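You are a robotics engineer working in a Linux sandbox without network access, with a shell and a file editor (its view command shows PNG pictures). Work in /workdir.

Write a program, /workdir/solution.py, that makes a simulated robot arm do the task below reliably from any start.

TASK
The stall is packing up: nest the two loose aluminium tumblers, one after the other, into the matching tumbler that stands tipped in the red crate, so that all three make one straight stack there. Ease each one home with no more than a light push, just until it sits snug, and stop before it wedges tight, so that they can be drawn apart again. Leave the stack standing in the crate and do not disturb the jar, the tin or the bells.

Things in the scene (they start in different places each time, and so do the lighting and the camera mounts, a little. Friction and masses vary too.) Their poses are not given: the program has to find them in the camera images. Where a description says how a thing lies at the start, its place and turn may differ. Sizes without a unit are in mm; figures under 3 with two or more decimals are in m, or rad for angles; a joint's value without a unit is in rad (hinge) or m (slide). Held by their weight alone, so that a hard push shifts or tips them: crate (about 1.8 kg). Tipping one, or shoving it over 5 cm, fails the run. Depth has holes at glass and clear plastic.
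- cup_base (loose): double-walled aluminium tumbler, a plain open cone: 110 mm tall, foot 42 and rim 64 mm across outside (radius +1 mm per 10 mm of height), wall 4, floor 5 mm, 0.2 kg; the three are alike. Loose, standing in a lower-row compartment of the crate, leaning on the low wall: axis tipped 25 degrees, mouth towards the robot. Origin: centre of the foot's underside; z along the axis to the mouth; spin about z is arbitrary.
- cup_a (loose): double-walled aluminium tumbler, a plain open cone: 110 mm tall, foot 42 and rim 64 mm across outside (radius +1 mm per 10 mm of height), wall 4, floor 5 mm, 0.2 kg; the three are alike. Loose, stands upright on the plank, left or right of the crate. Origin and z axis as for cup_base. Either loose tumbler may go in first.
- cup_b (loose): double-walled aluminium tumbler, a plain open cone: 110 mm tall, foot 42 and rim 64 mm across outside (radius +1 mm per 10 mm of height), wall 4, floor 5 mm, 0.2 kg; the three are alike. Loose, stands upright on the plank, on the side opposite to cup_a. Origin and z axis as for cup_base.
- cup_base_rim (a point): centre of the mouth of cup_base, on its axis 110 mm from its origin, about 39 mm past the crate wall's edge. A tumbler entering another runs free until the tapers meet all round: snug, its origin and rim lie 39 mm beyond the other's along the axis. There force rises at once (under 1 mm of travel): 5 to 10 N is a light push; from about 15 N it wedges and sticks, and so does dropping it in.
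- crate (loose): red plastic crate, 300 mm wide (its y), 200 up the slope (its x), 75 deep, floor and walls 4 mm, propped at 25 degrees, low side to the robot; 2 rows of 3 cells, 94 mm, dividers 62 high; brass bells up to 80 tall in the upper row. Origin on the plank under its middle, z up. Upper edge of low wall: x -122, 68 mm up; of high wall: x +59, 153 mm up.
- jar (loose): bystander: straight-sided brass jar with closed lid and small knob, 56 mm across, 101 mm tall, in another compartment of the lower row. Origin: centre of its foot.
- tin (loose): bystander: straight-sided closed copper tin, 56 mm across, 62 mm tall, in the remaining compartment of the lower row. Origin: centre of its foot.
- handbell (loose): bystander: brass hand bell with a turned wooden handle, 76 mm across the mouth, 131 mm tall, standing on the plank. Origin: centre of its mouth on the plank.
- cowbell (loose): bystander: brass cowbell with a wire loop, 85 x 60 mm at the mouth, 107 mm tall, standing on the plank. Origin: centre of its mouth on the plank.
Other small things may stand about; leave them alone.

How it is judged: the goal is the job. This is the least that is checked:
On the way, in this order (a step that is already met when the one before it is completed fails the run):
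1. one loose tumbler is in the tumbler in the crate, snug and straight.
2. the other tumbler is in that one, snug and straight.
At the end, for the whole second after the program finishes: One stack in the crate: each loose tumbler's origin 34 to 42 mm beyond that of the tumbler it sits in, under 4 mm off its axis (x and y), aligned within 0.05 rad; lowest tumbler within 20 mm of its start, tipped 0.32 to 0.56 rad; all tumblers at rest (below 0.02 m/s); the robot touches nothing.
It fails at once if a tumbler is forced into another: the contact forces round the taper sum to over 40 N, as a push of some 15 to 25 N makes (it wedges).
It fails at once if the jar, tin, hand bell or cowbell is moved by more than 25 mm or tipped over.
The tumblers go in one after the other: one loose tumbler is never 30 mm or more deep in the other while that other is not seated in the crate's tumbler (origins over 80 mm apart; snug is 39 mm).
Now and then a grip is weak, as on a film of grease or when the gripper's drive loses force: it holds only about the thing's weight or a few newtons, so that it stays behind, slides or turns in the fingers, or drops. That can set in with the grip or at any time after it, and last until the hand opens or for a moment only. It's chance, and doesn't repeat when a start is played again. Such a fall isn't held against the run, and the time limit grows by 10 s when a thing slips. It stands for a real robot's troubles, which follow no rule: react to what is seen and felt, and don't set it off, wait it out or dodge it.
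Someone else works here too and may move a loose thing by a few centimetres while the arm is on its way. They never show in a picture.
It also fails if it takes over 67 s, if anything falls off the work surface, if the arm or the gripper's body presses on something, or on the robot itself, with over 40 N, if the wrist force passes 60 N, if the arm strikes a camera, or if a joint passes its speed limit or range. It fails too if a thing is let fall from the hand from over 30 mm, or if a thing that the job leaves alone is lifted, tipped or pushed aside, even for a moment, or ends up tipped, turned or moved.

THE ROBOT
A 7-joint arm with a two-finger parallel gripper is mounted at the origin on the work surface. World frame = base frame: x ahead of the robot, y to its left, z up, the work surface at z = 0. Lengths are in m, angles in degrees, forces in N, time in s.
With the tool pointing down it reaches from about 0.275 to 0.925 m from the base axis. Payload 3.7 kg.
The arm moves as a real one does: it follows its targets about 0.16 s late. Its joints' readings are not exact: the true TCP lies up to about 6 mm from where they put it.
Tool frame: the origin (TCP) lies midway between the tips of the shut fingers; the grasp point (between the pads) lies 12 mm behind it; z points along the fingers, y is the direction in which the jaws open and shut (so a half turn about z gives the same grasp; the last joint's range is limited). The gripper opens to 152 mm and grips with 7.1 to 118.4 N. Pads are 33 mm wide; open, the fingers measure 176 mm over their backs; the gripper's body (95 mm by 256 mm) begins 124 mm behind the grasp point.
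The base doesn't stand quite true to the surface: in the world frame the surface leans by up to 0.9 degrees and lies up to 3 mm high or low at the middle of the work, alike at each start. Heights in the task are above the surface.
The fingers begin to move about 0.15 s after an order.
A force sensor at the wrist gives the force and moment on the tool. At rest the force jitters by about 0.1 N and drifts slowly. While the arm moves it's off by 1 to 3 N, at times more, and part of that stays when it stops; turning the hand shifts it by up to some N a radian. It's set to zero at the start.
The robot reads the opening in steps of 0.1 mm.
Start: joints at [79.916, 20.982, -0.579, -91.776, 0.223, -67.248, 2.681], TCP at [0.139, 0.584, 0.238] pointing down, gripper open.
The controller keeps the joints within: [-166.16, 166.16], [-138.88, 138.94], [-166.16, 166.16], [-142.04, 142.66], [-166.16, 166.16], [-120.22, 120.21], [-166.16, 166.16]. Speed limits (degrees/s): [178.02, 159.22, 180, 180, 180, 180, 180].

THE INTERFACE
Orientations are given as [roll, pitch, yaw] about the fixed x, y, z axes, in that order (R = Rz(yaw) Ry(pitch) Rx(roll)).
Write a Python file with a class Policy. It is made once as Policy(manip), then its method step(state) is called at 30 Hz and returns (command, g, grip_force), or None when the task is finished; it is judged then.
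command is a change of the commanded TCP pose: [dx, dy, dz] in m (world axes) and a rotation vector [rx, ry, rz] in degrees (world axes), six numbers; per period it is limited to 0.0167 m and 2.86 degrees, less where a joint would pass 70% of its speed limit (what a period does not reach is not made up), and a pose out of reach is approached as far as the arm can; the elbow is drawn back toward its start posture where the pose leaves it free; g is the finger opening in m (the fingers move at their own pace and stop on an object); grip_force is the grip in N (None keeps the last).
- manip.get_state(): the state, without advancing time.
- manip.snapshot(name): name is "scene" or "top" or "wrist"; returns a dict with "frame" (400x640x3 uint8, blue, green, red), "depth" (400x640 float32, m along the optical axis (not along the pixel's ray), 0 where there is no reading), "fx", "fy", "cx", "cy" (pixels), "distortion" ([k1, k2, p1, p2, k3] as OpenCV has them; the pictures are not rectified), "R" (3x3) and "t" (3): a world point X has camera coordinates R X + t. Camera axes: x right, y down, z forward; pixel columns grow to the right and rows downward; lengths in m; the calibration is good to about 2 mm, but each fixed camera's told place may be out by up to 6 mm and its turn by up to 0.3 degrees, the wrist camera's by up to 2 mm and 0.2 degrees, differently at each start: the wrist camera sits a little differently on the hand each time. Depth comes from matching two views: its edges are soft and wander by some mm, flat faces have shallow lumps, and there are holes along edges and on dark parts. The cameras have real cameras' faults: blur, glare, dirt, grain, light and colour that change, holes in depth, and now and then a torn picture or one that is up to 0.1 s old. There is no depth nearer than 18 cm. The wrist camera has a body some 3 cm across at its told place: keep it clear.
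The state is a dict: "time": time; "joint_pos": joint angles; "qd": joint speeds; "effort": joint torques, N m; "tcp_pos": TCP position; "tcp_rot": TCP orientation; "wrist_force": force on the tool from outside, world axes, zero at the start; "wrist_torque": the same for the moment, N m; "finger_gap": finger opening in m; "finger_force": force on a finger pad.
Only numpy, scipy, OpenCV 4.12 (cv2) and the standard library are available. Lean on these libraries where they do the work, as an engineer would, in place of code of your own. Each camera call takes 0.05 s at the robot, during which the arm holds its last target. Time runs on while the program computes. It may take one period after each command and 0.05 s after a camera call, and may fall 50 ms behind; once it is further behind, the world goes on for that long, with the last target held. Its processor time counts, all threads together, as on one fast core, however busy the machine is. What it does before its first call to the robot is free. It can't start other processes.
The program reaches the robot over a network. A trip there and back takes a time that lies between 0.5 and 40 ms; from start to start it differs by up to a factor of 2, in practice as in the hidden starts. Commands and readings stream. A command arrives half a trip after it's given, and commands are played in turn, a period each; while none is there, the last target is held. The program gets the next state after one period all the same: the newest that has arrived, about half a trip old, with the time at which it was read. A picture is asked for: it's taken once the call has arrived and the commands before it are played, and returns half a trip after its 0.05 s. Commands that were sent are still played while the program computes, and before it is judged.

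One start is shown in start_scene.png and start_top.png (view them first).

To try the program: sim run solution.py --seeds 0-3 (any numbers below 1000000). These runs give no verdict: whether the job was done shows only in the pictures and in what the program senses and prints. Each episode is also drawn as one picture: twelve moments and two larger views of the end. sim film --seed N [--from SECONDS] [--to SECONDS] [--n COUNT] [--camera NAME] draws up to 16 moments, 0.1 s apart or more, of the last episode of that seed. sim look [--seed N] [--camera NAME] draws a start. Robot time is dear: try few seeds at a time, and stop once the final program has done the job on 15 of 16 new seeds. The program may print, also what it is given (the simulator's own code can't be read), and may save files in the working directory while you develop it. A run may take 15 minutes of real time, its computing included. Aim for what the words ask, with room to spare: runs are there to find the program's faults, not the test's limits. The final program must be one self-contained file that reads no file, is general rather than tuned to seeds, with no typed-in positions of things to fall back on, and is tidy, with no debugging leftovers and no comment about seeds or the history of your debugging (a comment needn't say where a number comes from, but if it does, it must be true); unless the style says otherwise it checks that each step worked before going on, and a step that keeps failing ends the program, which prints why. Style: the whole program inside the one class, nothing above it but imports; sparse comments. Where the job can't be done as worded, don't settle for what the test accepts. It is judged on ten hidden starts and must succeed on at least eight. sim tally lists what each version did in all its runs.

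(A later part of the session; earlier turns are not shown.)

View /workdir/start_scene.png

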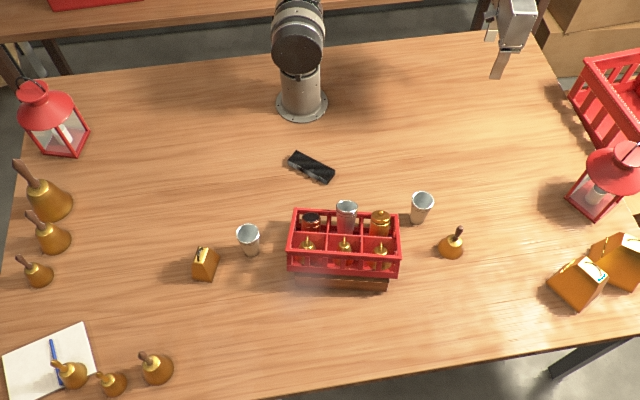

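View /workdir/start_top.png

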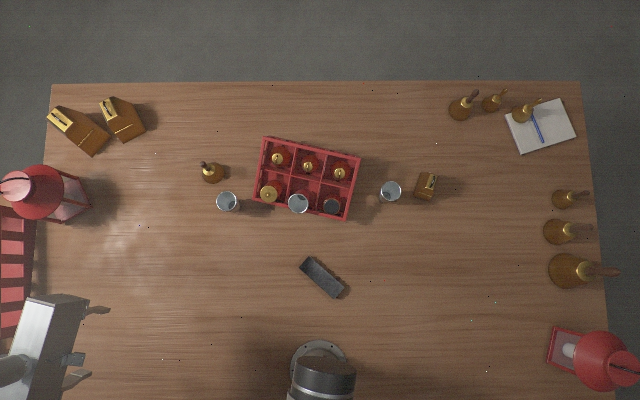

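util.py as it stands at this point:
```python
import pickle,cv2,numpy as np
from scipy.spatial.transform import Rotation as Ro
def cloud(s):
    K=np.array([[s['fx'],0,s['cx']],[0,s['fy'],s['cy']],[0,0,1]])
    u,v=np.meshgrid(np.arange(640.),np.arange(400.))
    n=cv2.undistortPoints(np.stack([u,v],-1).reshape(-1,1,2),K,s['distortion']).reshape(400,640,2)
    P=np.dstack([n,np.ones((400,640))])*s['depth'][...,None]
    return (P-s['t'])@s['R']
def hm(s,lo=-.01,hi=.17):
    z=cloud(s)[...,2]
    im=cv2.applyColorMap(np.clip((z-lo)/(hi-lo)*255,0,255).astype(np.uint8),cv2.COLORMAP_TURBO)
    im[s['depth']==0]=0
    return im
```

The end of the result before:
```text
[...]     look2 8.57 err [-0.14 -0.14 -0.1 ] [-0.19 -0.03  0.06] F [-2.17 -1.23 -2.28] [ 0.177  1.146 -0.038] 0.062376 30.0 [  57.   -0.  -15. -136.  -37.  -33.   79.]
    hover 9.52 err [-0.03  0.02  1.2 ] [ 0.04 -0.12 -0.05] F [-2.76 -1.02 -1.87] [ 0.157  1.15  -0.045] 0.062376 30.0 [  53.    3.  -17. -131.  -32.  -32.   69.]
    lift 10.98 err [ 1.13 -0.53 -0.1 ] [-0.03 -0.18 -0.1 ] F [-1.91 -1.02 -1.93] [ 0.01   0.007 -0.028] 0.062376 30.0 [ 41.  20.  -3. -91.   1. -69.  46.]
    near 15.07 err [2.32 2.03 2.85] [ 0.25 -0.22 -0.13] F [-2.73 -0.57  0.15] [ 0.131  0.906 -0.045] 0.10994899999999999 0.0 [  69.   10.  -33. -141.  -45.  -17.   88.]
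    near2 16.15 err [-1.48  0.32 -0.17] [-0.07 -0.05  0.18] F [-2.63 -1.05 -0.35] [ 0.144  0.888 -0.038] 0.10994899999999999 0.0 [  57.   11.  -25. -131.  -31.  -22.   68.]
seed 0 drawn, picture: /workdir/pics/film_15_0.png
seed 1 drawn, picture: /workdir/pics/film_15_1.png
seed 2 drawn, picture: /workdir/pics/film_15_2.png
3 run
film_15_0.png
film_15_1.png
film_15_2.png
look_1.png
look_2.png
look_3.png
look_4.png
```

```bash
cd /workdir; ls data; python3 -c "
from util import *
rows=[]
for k in range(3):
    log,tr=pickle.load(open(f'data/e{k}.pkl','rb'))
    ims=[];dd=[]
    for tag in ('cup','held0','look','look2','hover','near2'):
        v=[l for l in log if l[0]==tag][0][2]
        ims.append(cv2.resize(v['frame'][120:290,230:410],None,fx=1.8,fy=1.8,interpolation=cv2.INTER_CUBIC))
        d=cv2.applyColorMap(np.clip((v['depth']-.2)/.3*255,0,255).astype(np.uint8),cv2.COLORMAP_TURBO);d[v['depth']==0]=0
        dd.append(cv2.resize(d[120:290,230:410],None,fx=1.8,fy=1.8,interpolation=0))
    rows+=[np.hstack(ims),np.hstack(dd)]
cv2.imwrite('m.png',np.vstack(rows))
"
```

View /workdir/m.png

View /workdir/pics/film_15_0.png

```text
e0.pkl
e1.pkl
e2.pkl
s0.pkl
s1.pkl
s10.pkl
s11.pkl
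s2.pkl
s3.pkl
s4.pkl
s5.pkl
s6.pkl
s7.pkl
s8.pkl
s9.pkl
```

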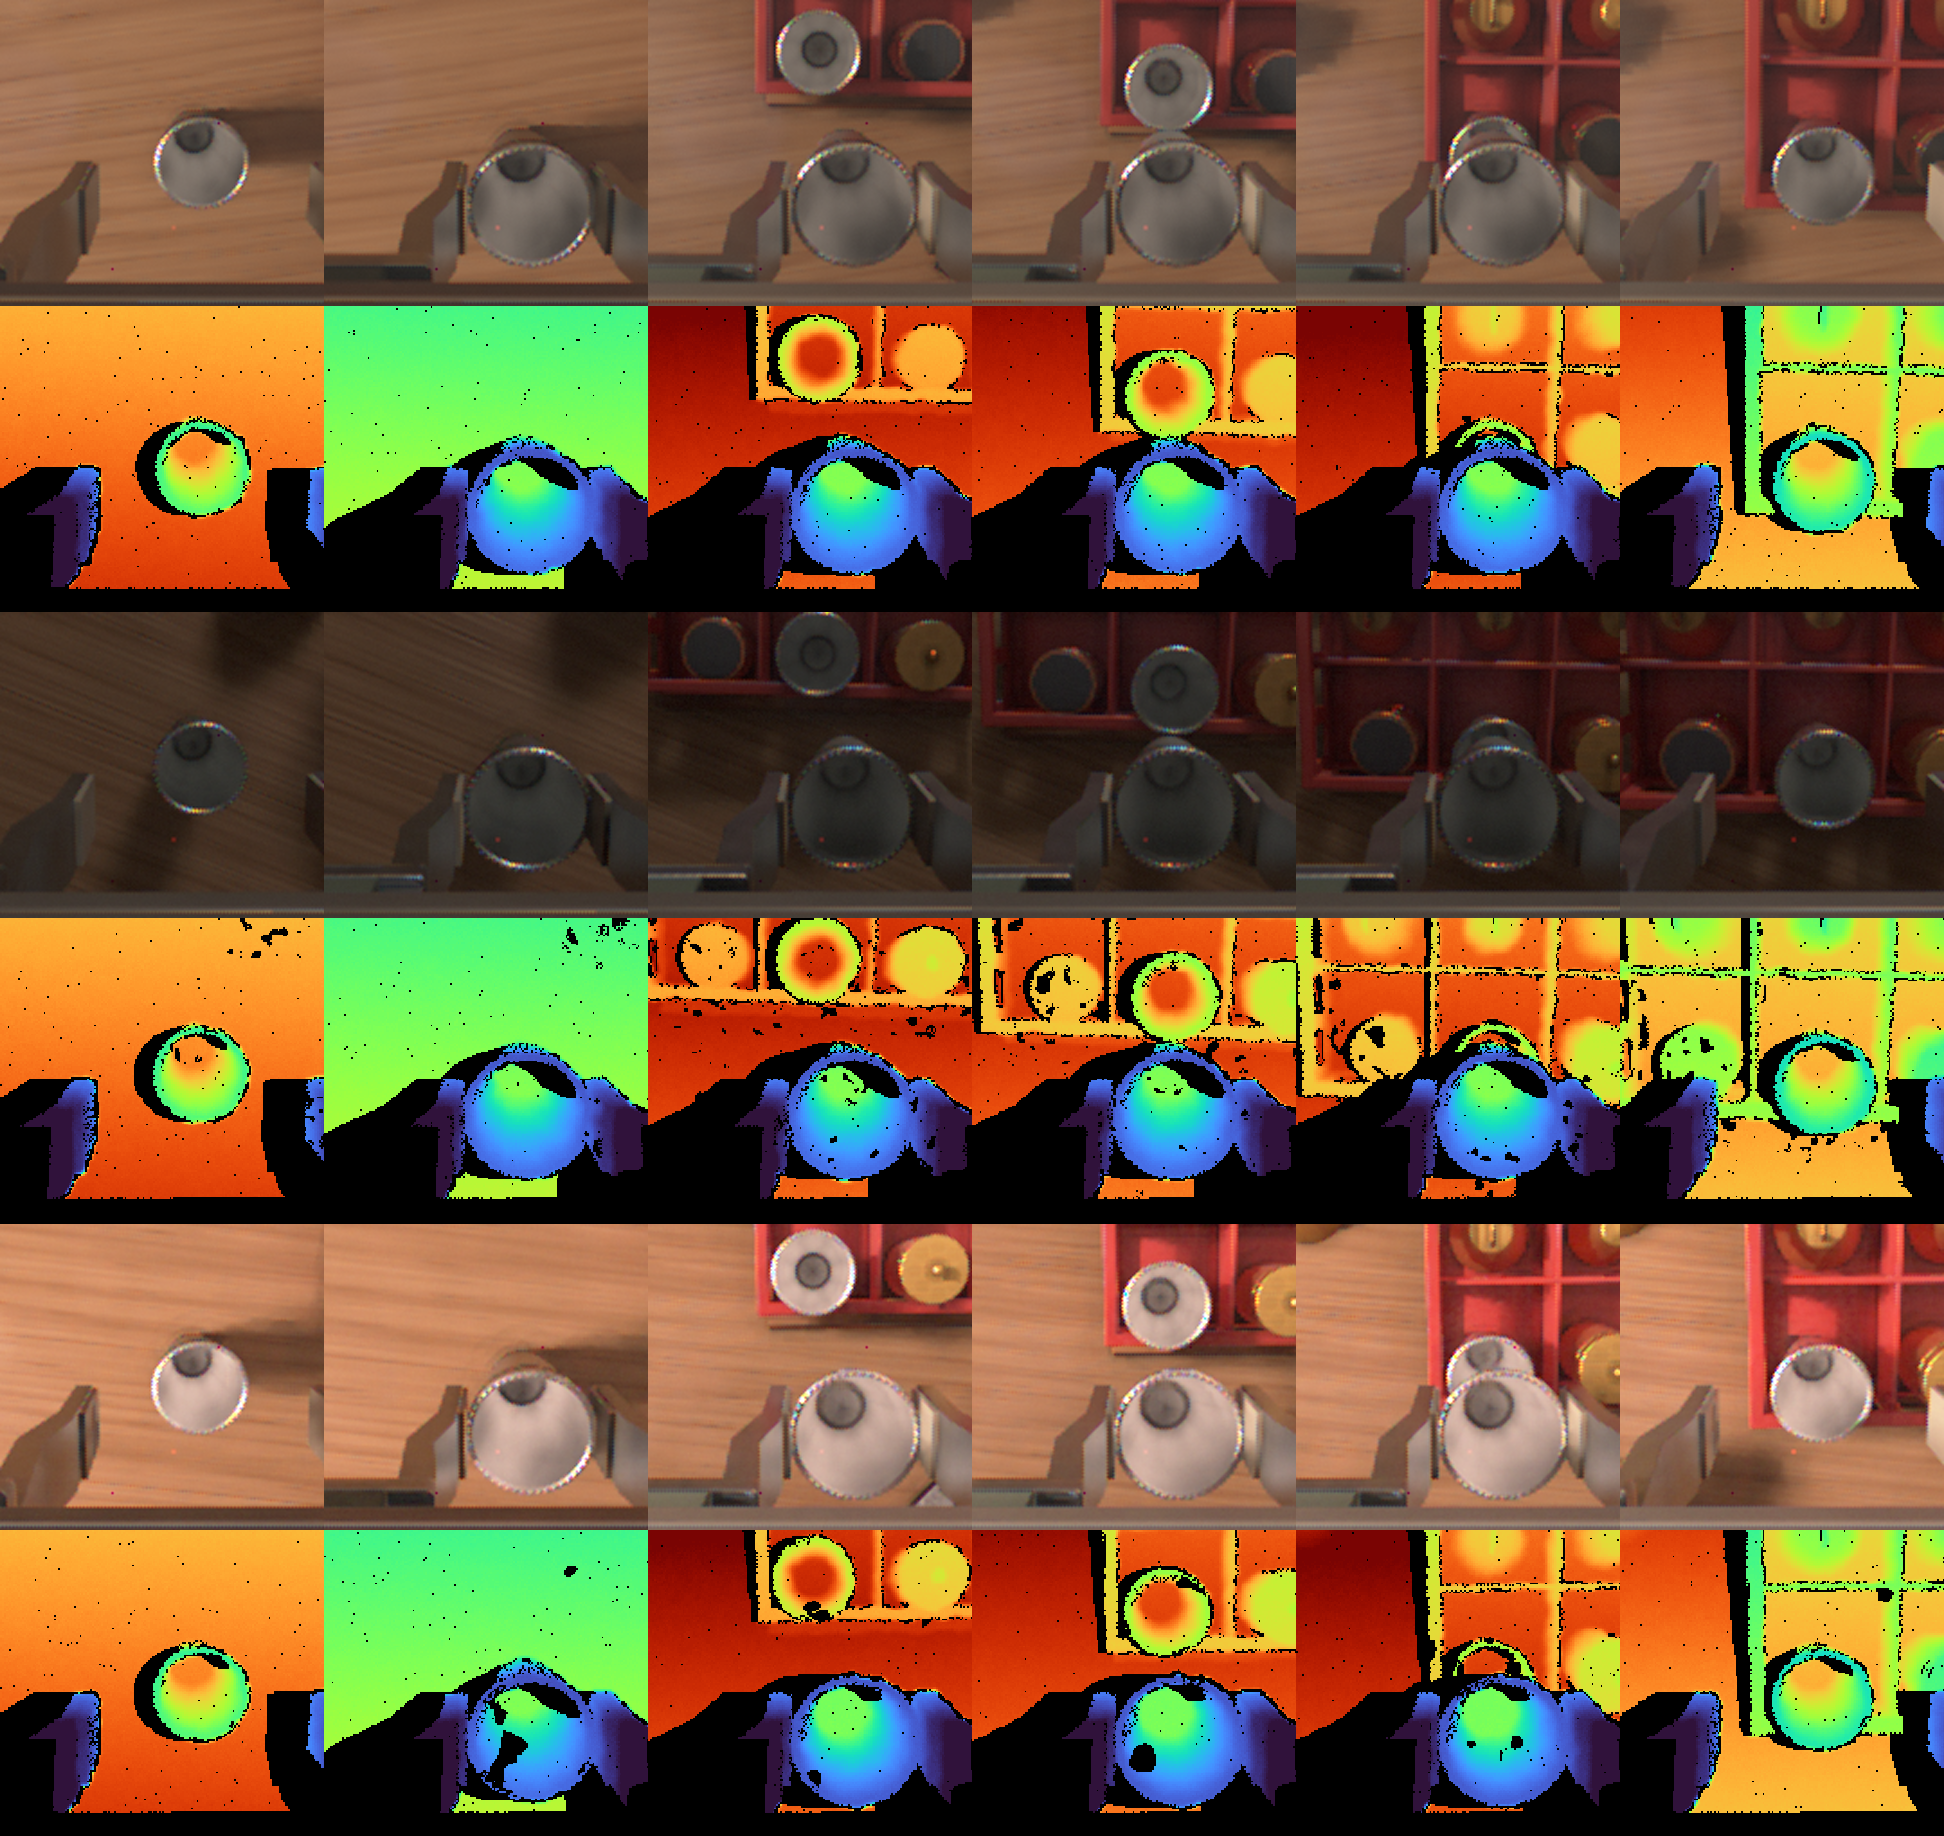

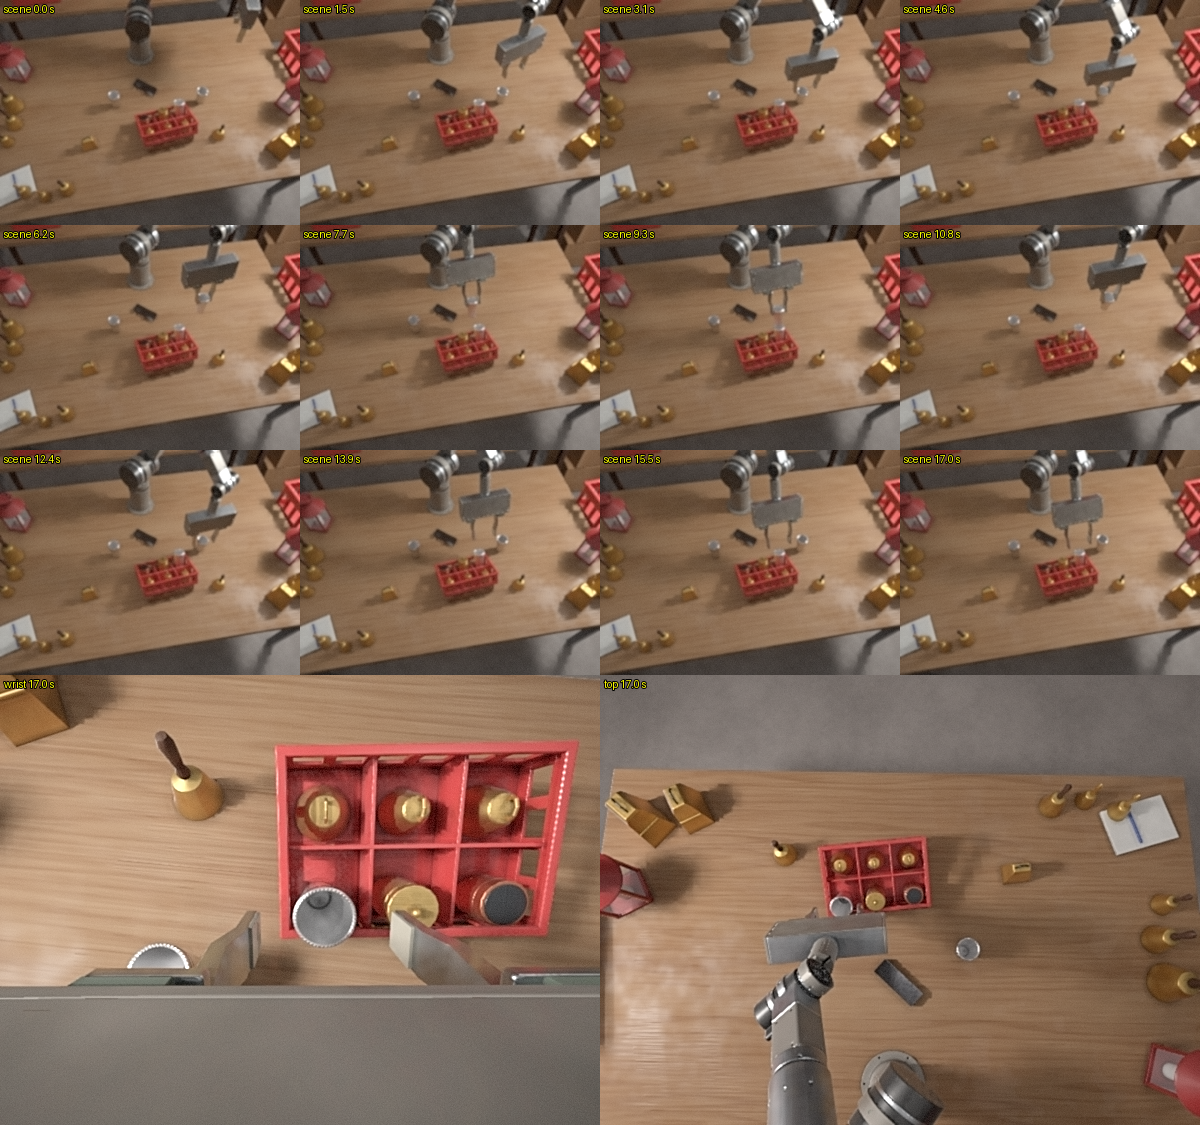

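```bash
cd /workdir; cat > t2.py <<'E'
from util import *
from scipy.optimize import least_squares
import time
np.set_printoptions(suppress=True,precision=2,linewidth=200)
def prep(v):
    u,w=np.meshgrid(np.arange(640.),np.arange(400.))
    v['ray']=np.dstack([(u-v['cx'])/v['fx'],(w-v['cy'])/v['fy'],np.ones_like(u)])@v['R'];v['eye']=-v['R'].T@v['t'];v['P']=v['eye']+v['ray']*v['depth'][...,None]
def proj(v,X):
    c=X@v['R'].T+v['t'];return c[...,:2]/c[...,2:]*v['fx']+[v['cx'],v['cy']]
def basis(a):
    x=np.cross([0,1.,0],a);x/=np.linalg.norm(x);return x,np.cross(a,x)
def circ(c,a,r,n=72):
    x,y=basis(a);t=np.arange(n)*2*np.pi/n;return c+r*(np.outer(np.cos(t),x)+np.outer(np.sin(t),y))
def fit(v,c,a):
    for it in range(5):
        t=((c-v['eye'])@a)/(v['ray']@a);rho=np.linalg.norm(v['eye']+v['ray']*t[...,None]-c,axis=-1)
        P=v['P'][(rho<.025)&(v['depth']>0)];x,y=basis(a)
        def res(q):
            aa=a+q[3]*x+q[4]*y;aa/=np.linalg.norm(aa);d=P-c-q[:3];z=d@aa;r=np.sqrt((d*d).sum(1)-z*z)
            w=r-(.028+.1*z);f=-(z+.105)
            return np.maximum(w,f)
        q=least_squares(res,np.zeros(5),loss='cauchy',f_scale=.003 if it<2 else .001,x_scale=[1,1,1,10,10]).x
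        r=res(q);c=c+q[:3];a=a+q[3]*x+q[4]*y;a/=np.linalg.norm(a)
    return c,a,np.median(abs(r)),P
if __name__=='__main__':
  rows=[];pl=[]
  for k in range(3):
    log,tr=pickle.load(open(f'data/e{k}.pkl','rb'))
    _,cup,base,ax=[l for l in log if l[0]=='est'][0];ims=[]
    for tag,n,v,st in log:
        if tag in('','est') or n!='wrist':continue
        prep(v);R=Ro.from_euler('xyz',st['tcp_rot'],degrees=True).as_matrix();p=st['tcp_pos']
        jobs=[]
        if tag in('cup','pre'):jobs.append(('cup',cup,np.array([0,0,1.])))
        if tag in('look','look2','near','near2'):jobs.append(('base',base,ax))
        if tag in('held0','held1','look','look2','hover'):jobs.append(('held',p-.027*R[:,2],-R[:,2]))
        for nm,c,a in jobs:
            c,a,r,P=fit(v,c,a)
            if nm=='held':print(k,tag,nm,'\t\t\t\t\t\t\t',R.T@(c-p)*1e3,np.degrees(R.T@a)[:2],round(r*1e3,2))
            else:print(k,tag,nm,c*1e3,np.degrees(a-(ax if nm=='base' else 0))[:2],round(r*1e3,2))
            if (tag,nm) in(('cup','cup'),('look','base'),('look2','base'),('look2','held'),('near2','base')) and (tag,nm) not in [i[0] for i in ims]:
                u=proj(v,c).astype(int);S=4;im=cv2.resize(np.clip(v['frame'][u[1]-45:u[1]+45,u[0]-45:u[0]+45]*(110/v['frame'].mean()),0,255).astype(np.uint8),None,fx=S,fy=S,interpolation=cv2.INTER_CUBIC)
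                for cc,rr in((c,.032),(c,.028),(c-a*.105,.0175)):
                    for q in proj(v,circ(cc,a,rr,36)):cv2.circle(im,tuple(((q-u+45.5)*S).astype(int)),1,(0,255,0),-1)
                ims.append(((tag,nm),im))
                if k==0:
                    g=np.zeros((360,360,3),np.uint8);d=P-c;z=d@a;r=np.sqrt((d*d).sum(1)-z*z)
                    cv2.line(g,(280,15),(175,330),(0,0,255));cv2.line(g,(0,330),(175,330),(0,0,255))
                    for zz,rr in zip(z,r):cv2.circle(g,(int(rr*1e4),int(15-zz*3000)),0,(255,255,255))
                    pl.append(g)
    rows.append(np.hstack([i[1] for i in ims]))
  cv2.imwrite('m.png',np.vstack(rows+[np.hstack(pl)]))
E
python3 t2.py
```

View /workdir/m.png

```text
0 cup cup [478.68 346.58 104.49] [ 0.4  -0.24] 0.44
0 cup cup [478.87 346.94 104.42] [0.45 0.49] 0.39
0 pre cup [478.83 347.49 104.41] [0.65 1.03] 0.39
0 held0 held 							 [ -2.24   0.18 -20.59] [ 1.49 -1.83] 0.34
0 held1 held 							 [ -2.4    0.12 -20.8 ] [ 0.69 -1.7 ] 0.4
0 look base [489.42 146.45 113.15] [0.29 0.93] 0.57
0 look held 							 [ -2.82   0.11 -20.27] [ 1.98 -1.84] 0.34
0 look base [489.3  146.18 113.47] [0.08 0.9 ] 0.53
0 look held 							 [ -3.54   0.69 -20.09] [ 1.98 -1.97] 0.37
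0 look2 base [489.28 146.72 113.47] [0.55 1.21] 0.48
0 look2 held 							 [ -2.34  -0.47 -20.54] [ 2.04 -2.25] 0.42
0 hover held 							 [ -2.34  -0.09 -20.43] [ 2.02 -1.98] 0.37
0 held1 held 							 [ -2.91   0.13 -20.53] [ 0.67 -1.62] 0.39
0 near base [489.05 146.13 113.48] [0.16 1.  ] 0.51
0 near2 base [489.26 145.67 113.57] [-0.12  0.87] 0.37
1 cup cup [484.44 376.6  105.24] [0.42 0.68] 0.43
1 cup cup [484.22 377.09 105.27] [0.4  0.81] 0.37
1 pre cup [484.08 377.24 105.22] [0.27 1.01] 0.37
1 held0 held 							 [  1.29  -1.91 -20.27] [ 1.61 -2.7 ] 0.38
1 held1 held 							 [  1.38  -2.11 -20.55] [ 1.15 -2.81] 0.44
1 look base [546.58  88.91 114.84] [-0.62  0.73] 0.51
1 look held 							 [  0.93  -1.66 -20.41] [ 1.99 -2.79] 0.34
1 look base [546.71  89.55 114.68] [-0.66  1.71] 0.47
1 look held 							 [  0.25  -0.75 -20.14] [ 2.2  -2.47] 0.36
1 look2 base [546.74  89.98 114.87] [-0.5   2.16] 0.53
1 look2 held 							 [  1.61  -2.56 -20.18] [ 2.29 -2.91] 0.41
1 hover held 							 [  1.5   -1.93 -20.23] [ 2.56 -2.57] 0.35
1 held1 held 							 [  1.43  -2.17 -20.27] [ 1.53 -2.64] 0.38
1 near base [546.    89.19 114.08] [-0.84  1.07] 0.41
1 near2 base [546.9   89.39 114.69] [-0.61  1.28] 0.43
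2 cup cup [436.29 310.86 105.01] [ 0.22 -0.19] 0.42
2 cup cup [436.62 310.65 104.85] [ 0.15 -0.13] 0.43
2 pre cup [436.5  310.61 105.4 ] [0.47 0.54] 0.35
2 held0 held 							 [ -3.64   0.2  -22.32] [-0.05 -1.51] 0.36
2 held1 held 							 [ -3.61  -0.24 -24.21] [ 0.56 -0.19] 0.38
2 look base [494.27 156.16 113.54] [ 0.1  -0.04] 0.46
2 look held 							 [ -4.04   0.19 -24.58] [ 8.52 -0.03] 0.36
2 look base [494.14 155.89 113.08] [-0.19 -0.69] 0.5
2 look held 							 [ -5.13   0.36 -24.21] [8.58 0.38] 0.38
2 look2 base [493.9  155.48 112.99] [-0.77 -0.28] 0.4
2 look2 held 							 [ -3.32   0.16 -24.78] [ 8.58 -0.03] 0.38
2 hover held 							 [ -3.5    0.11 -24.75] [ 8.64 -0.04] 0.44
2 held1 held 							 [ -3.66  -0.01 -24.63] [7.71 0.07] 0.34
2 near base [494.73 155.85 114.04] [0.37 0.31] 0.54
2 near2 base [494.9  155.   113.47] [ 0.23 -0.34] 0.42
```

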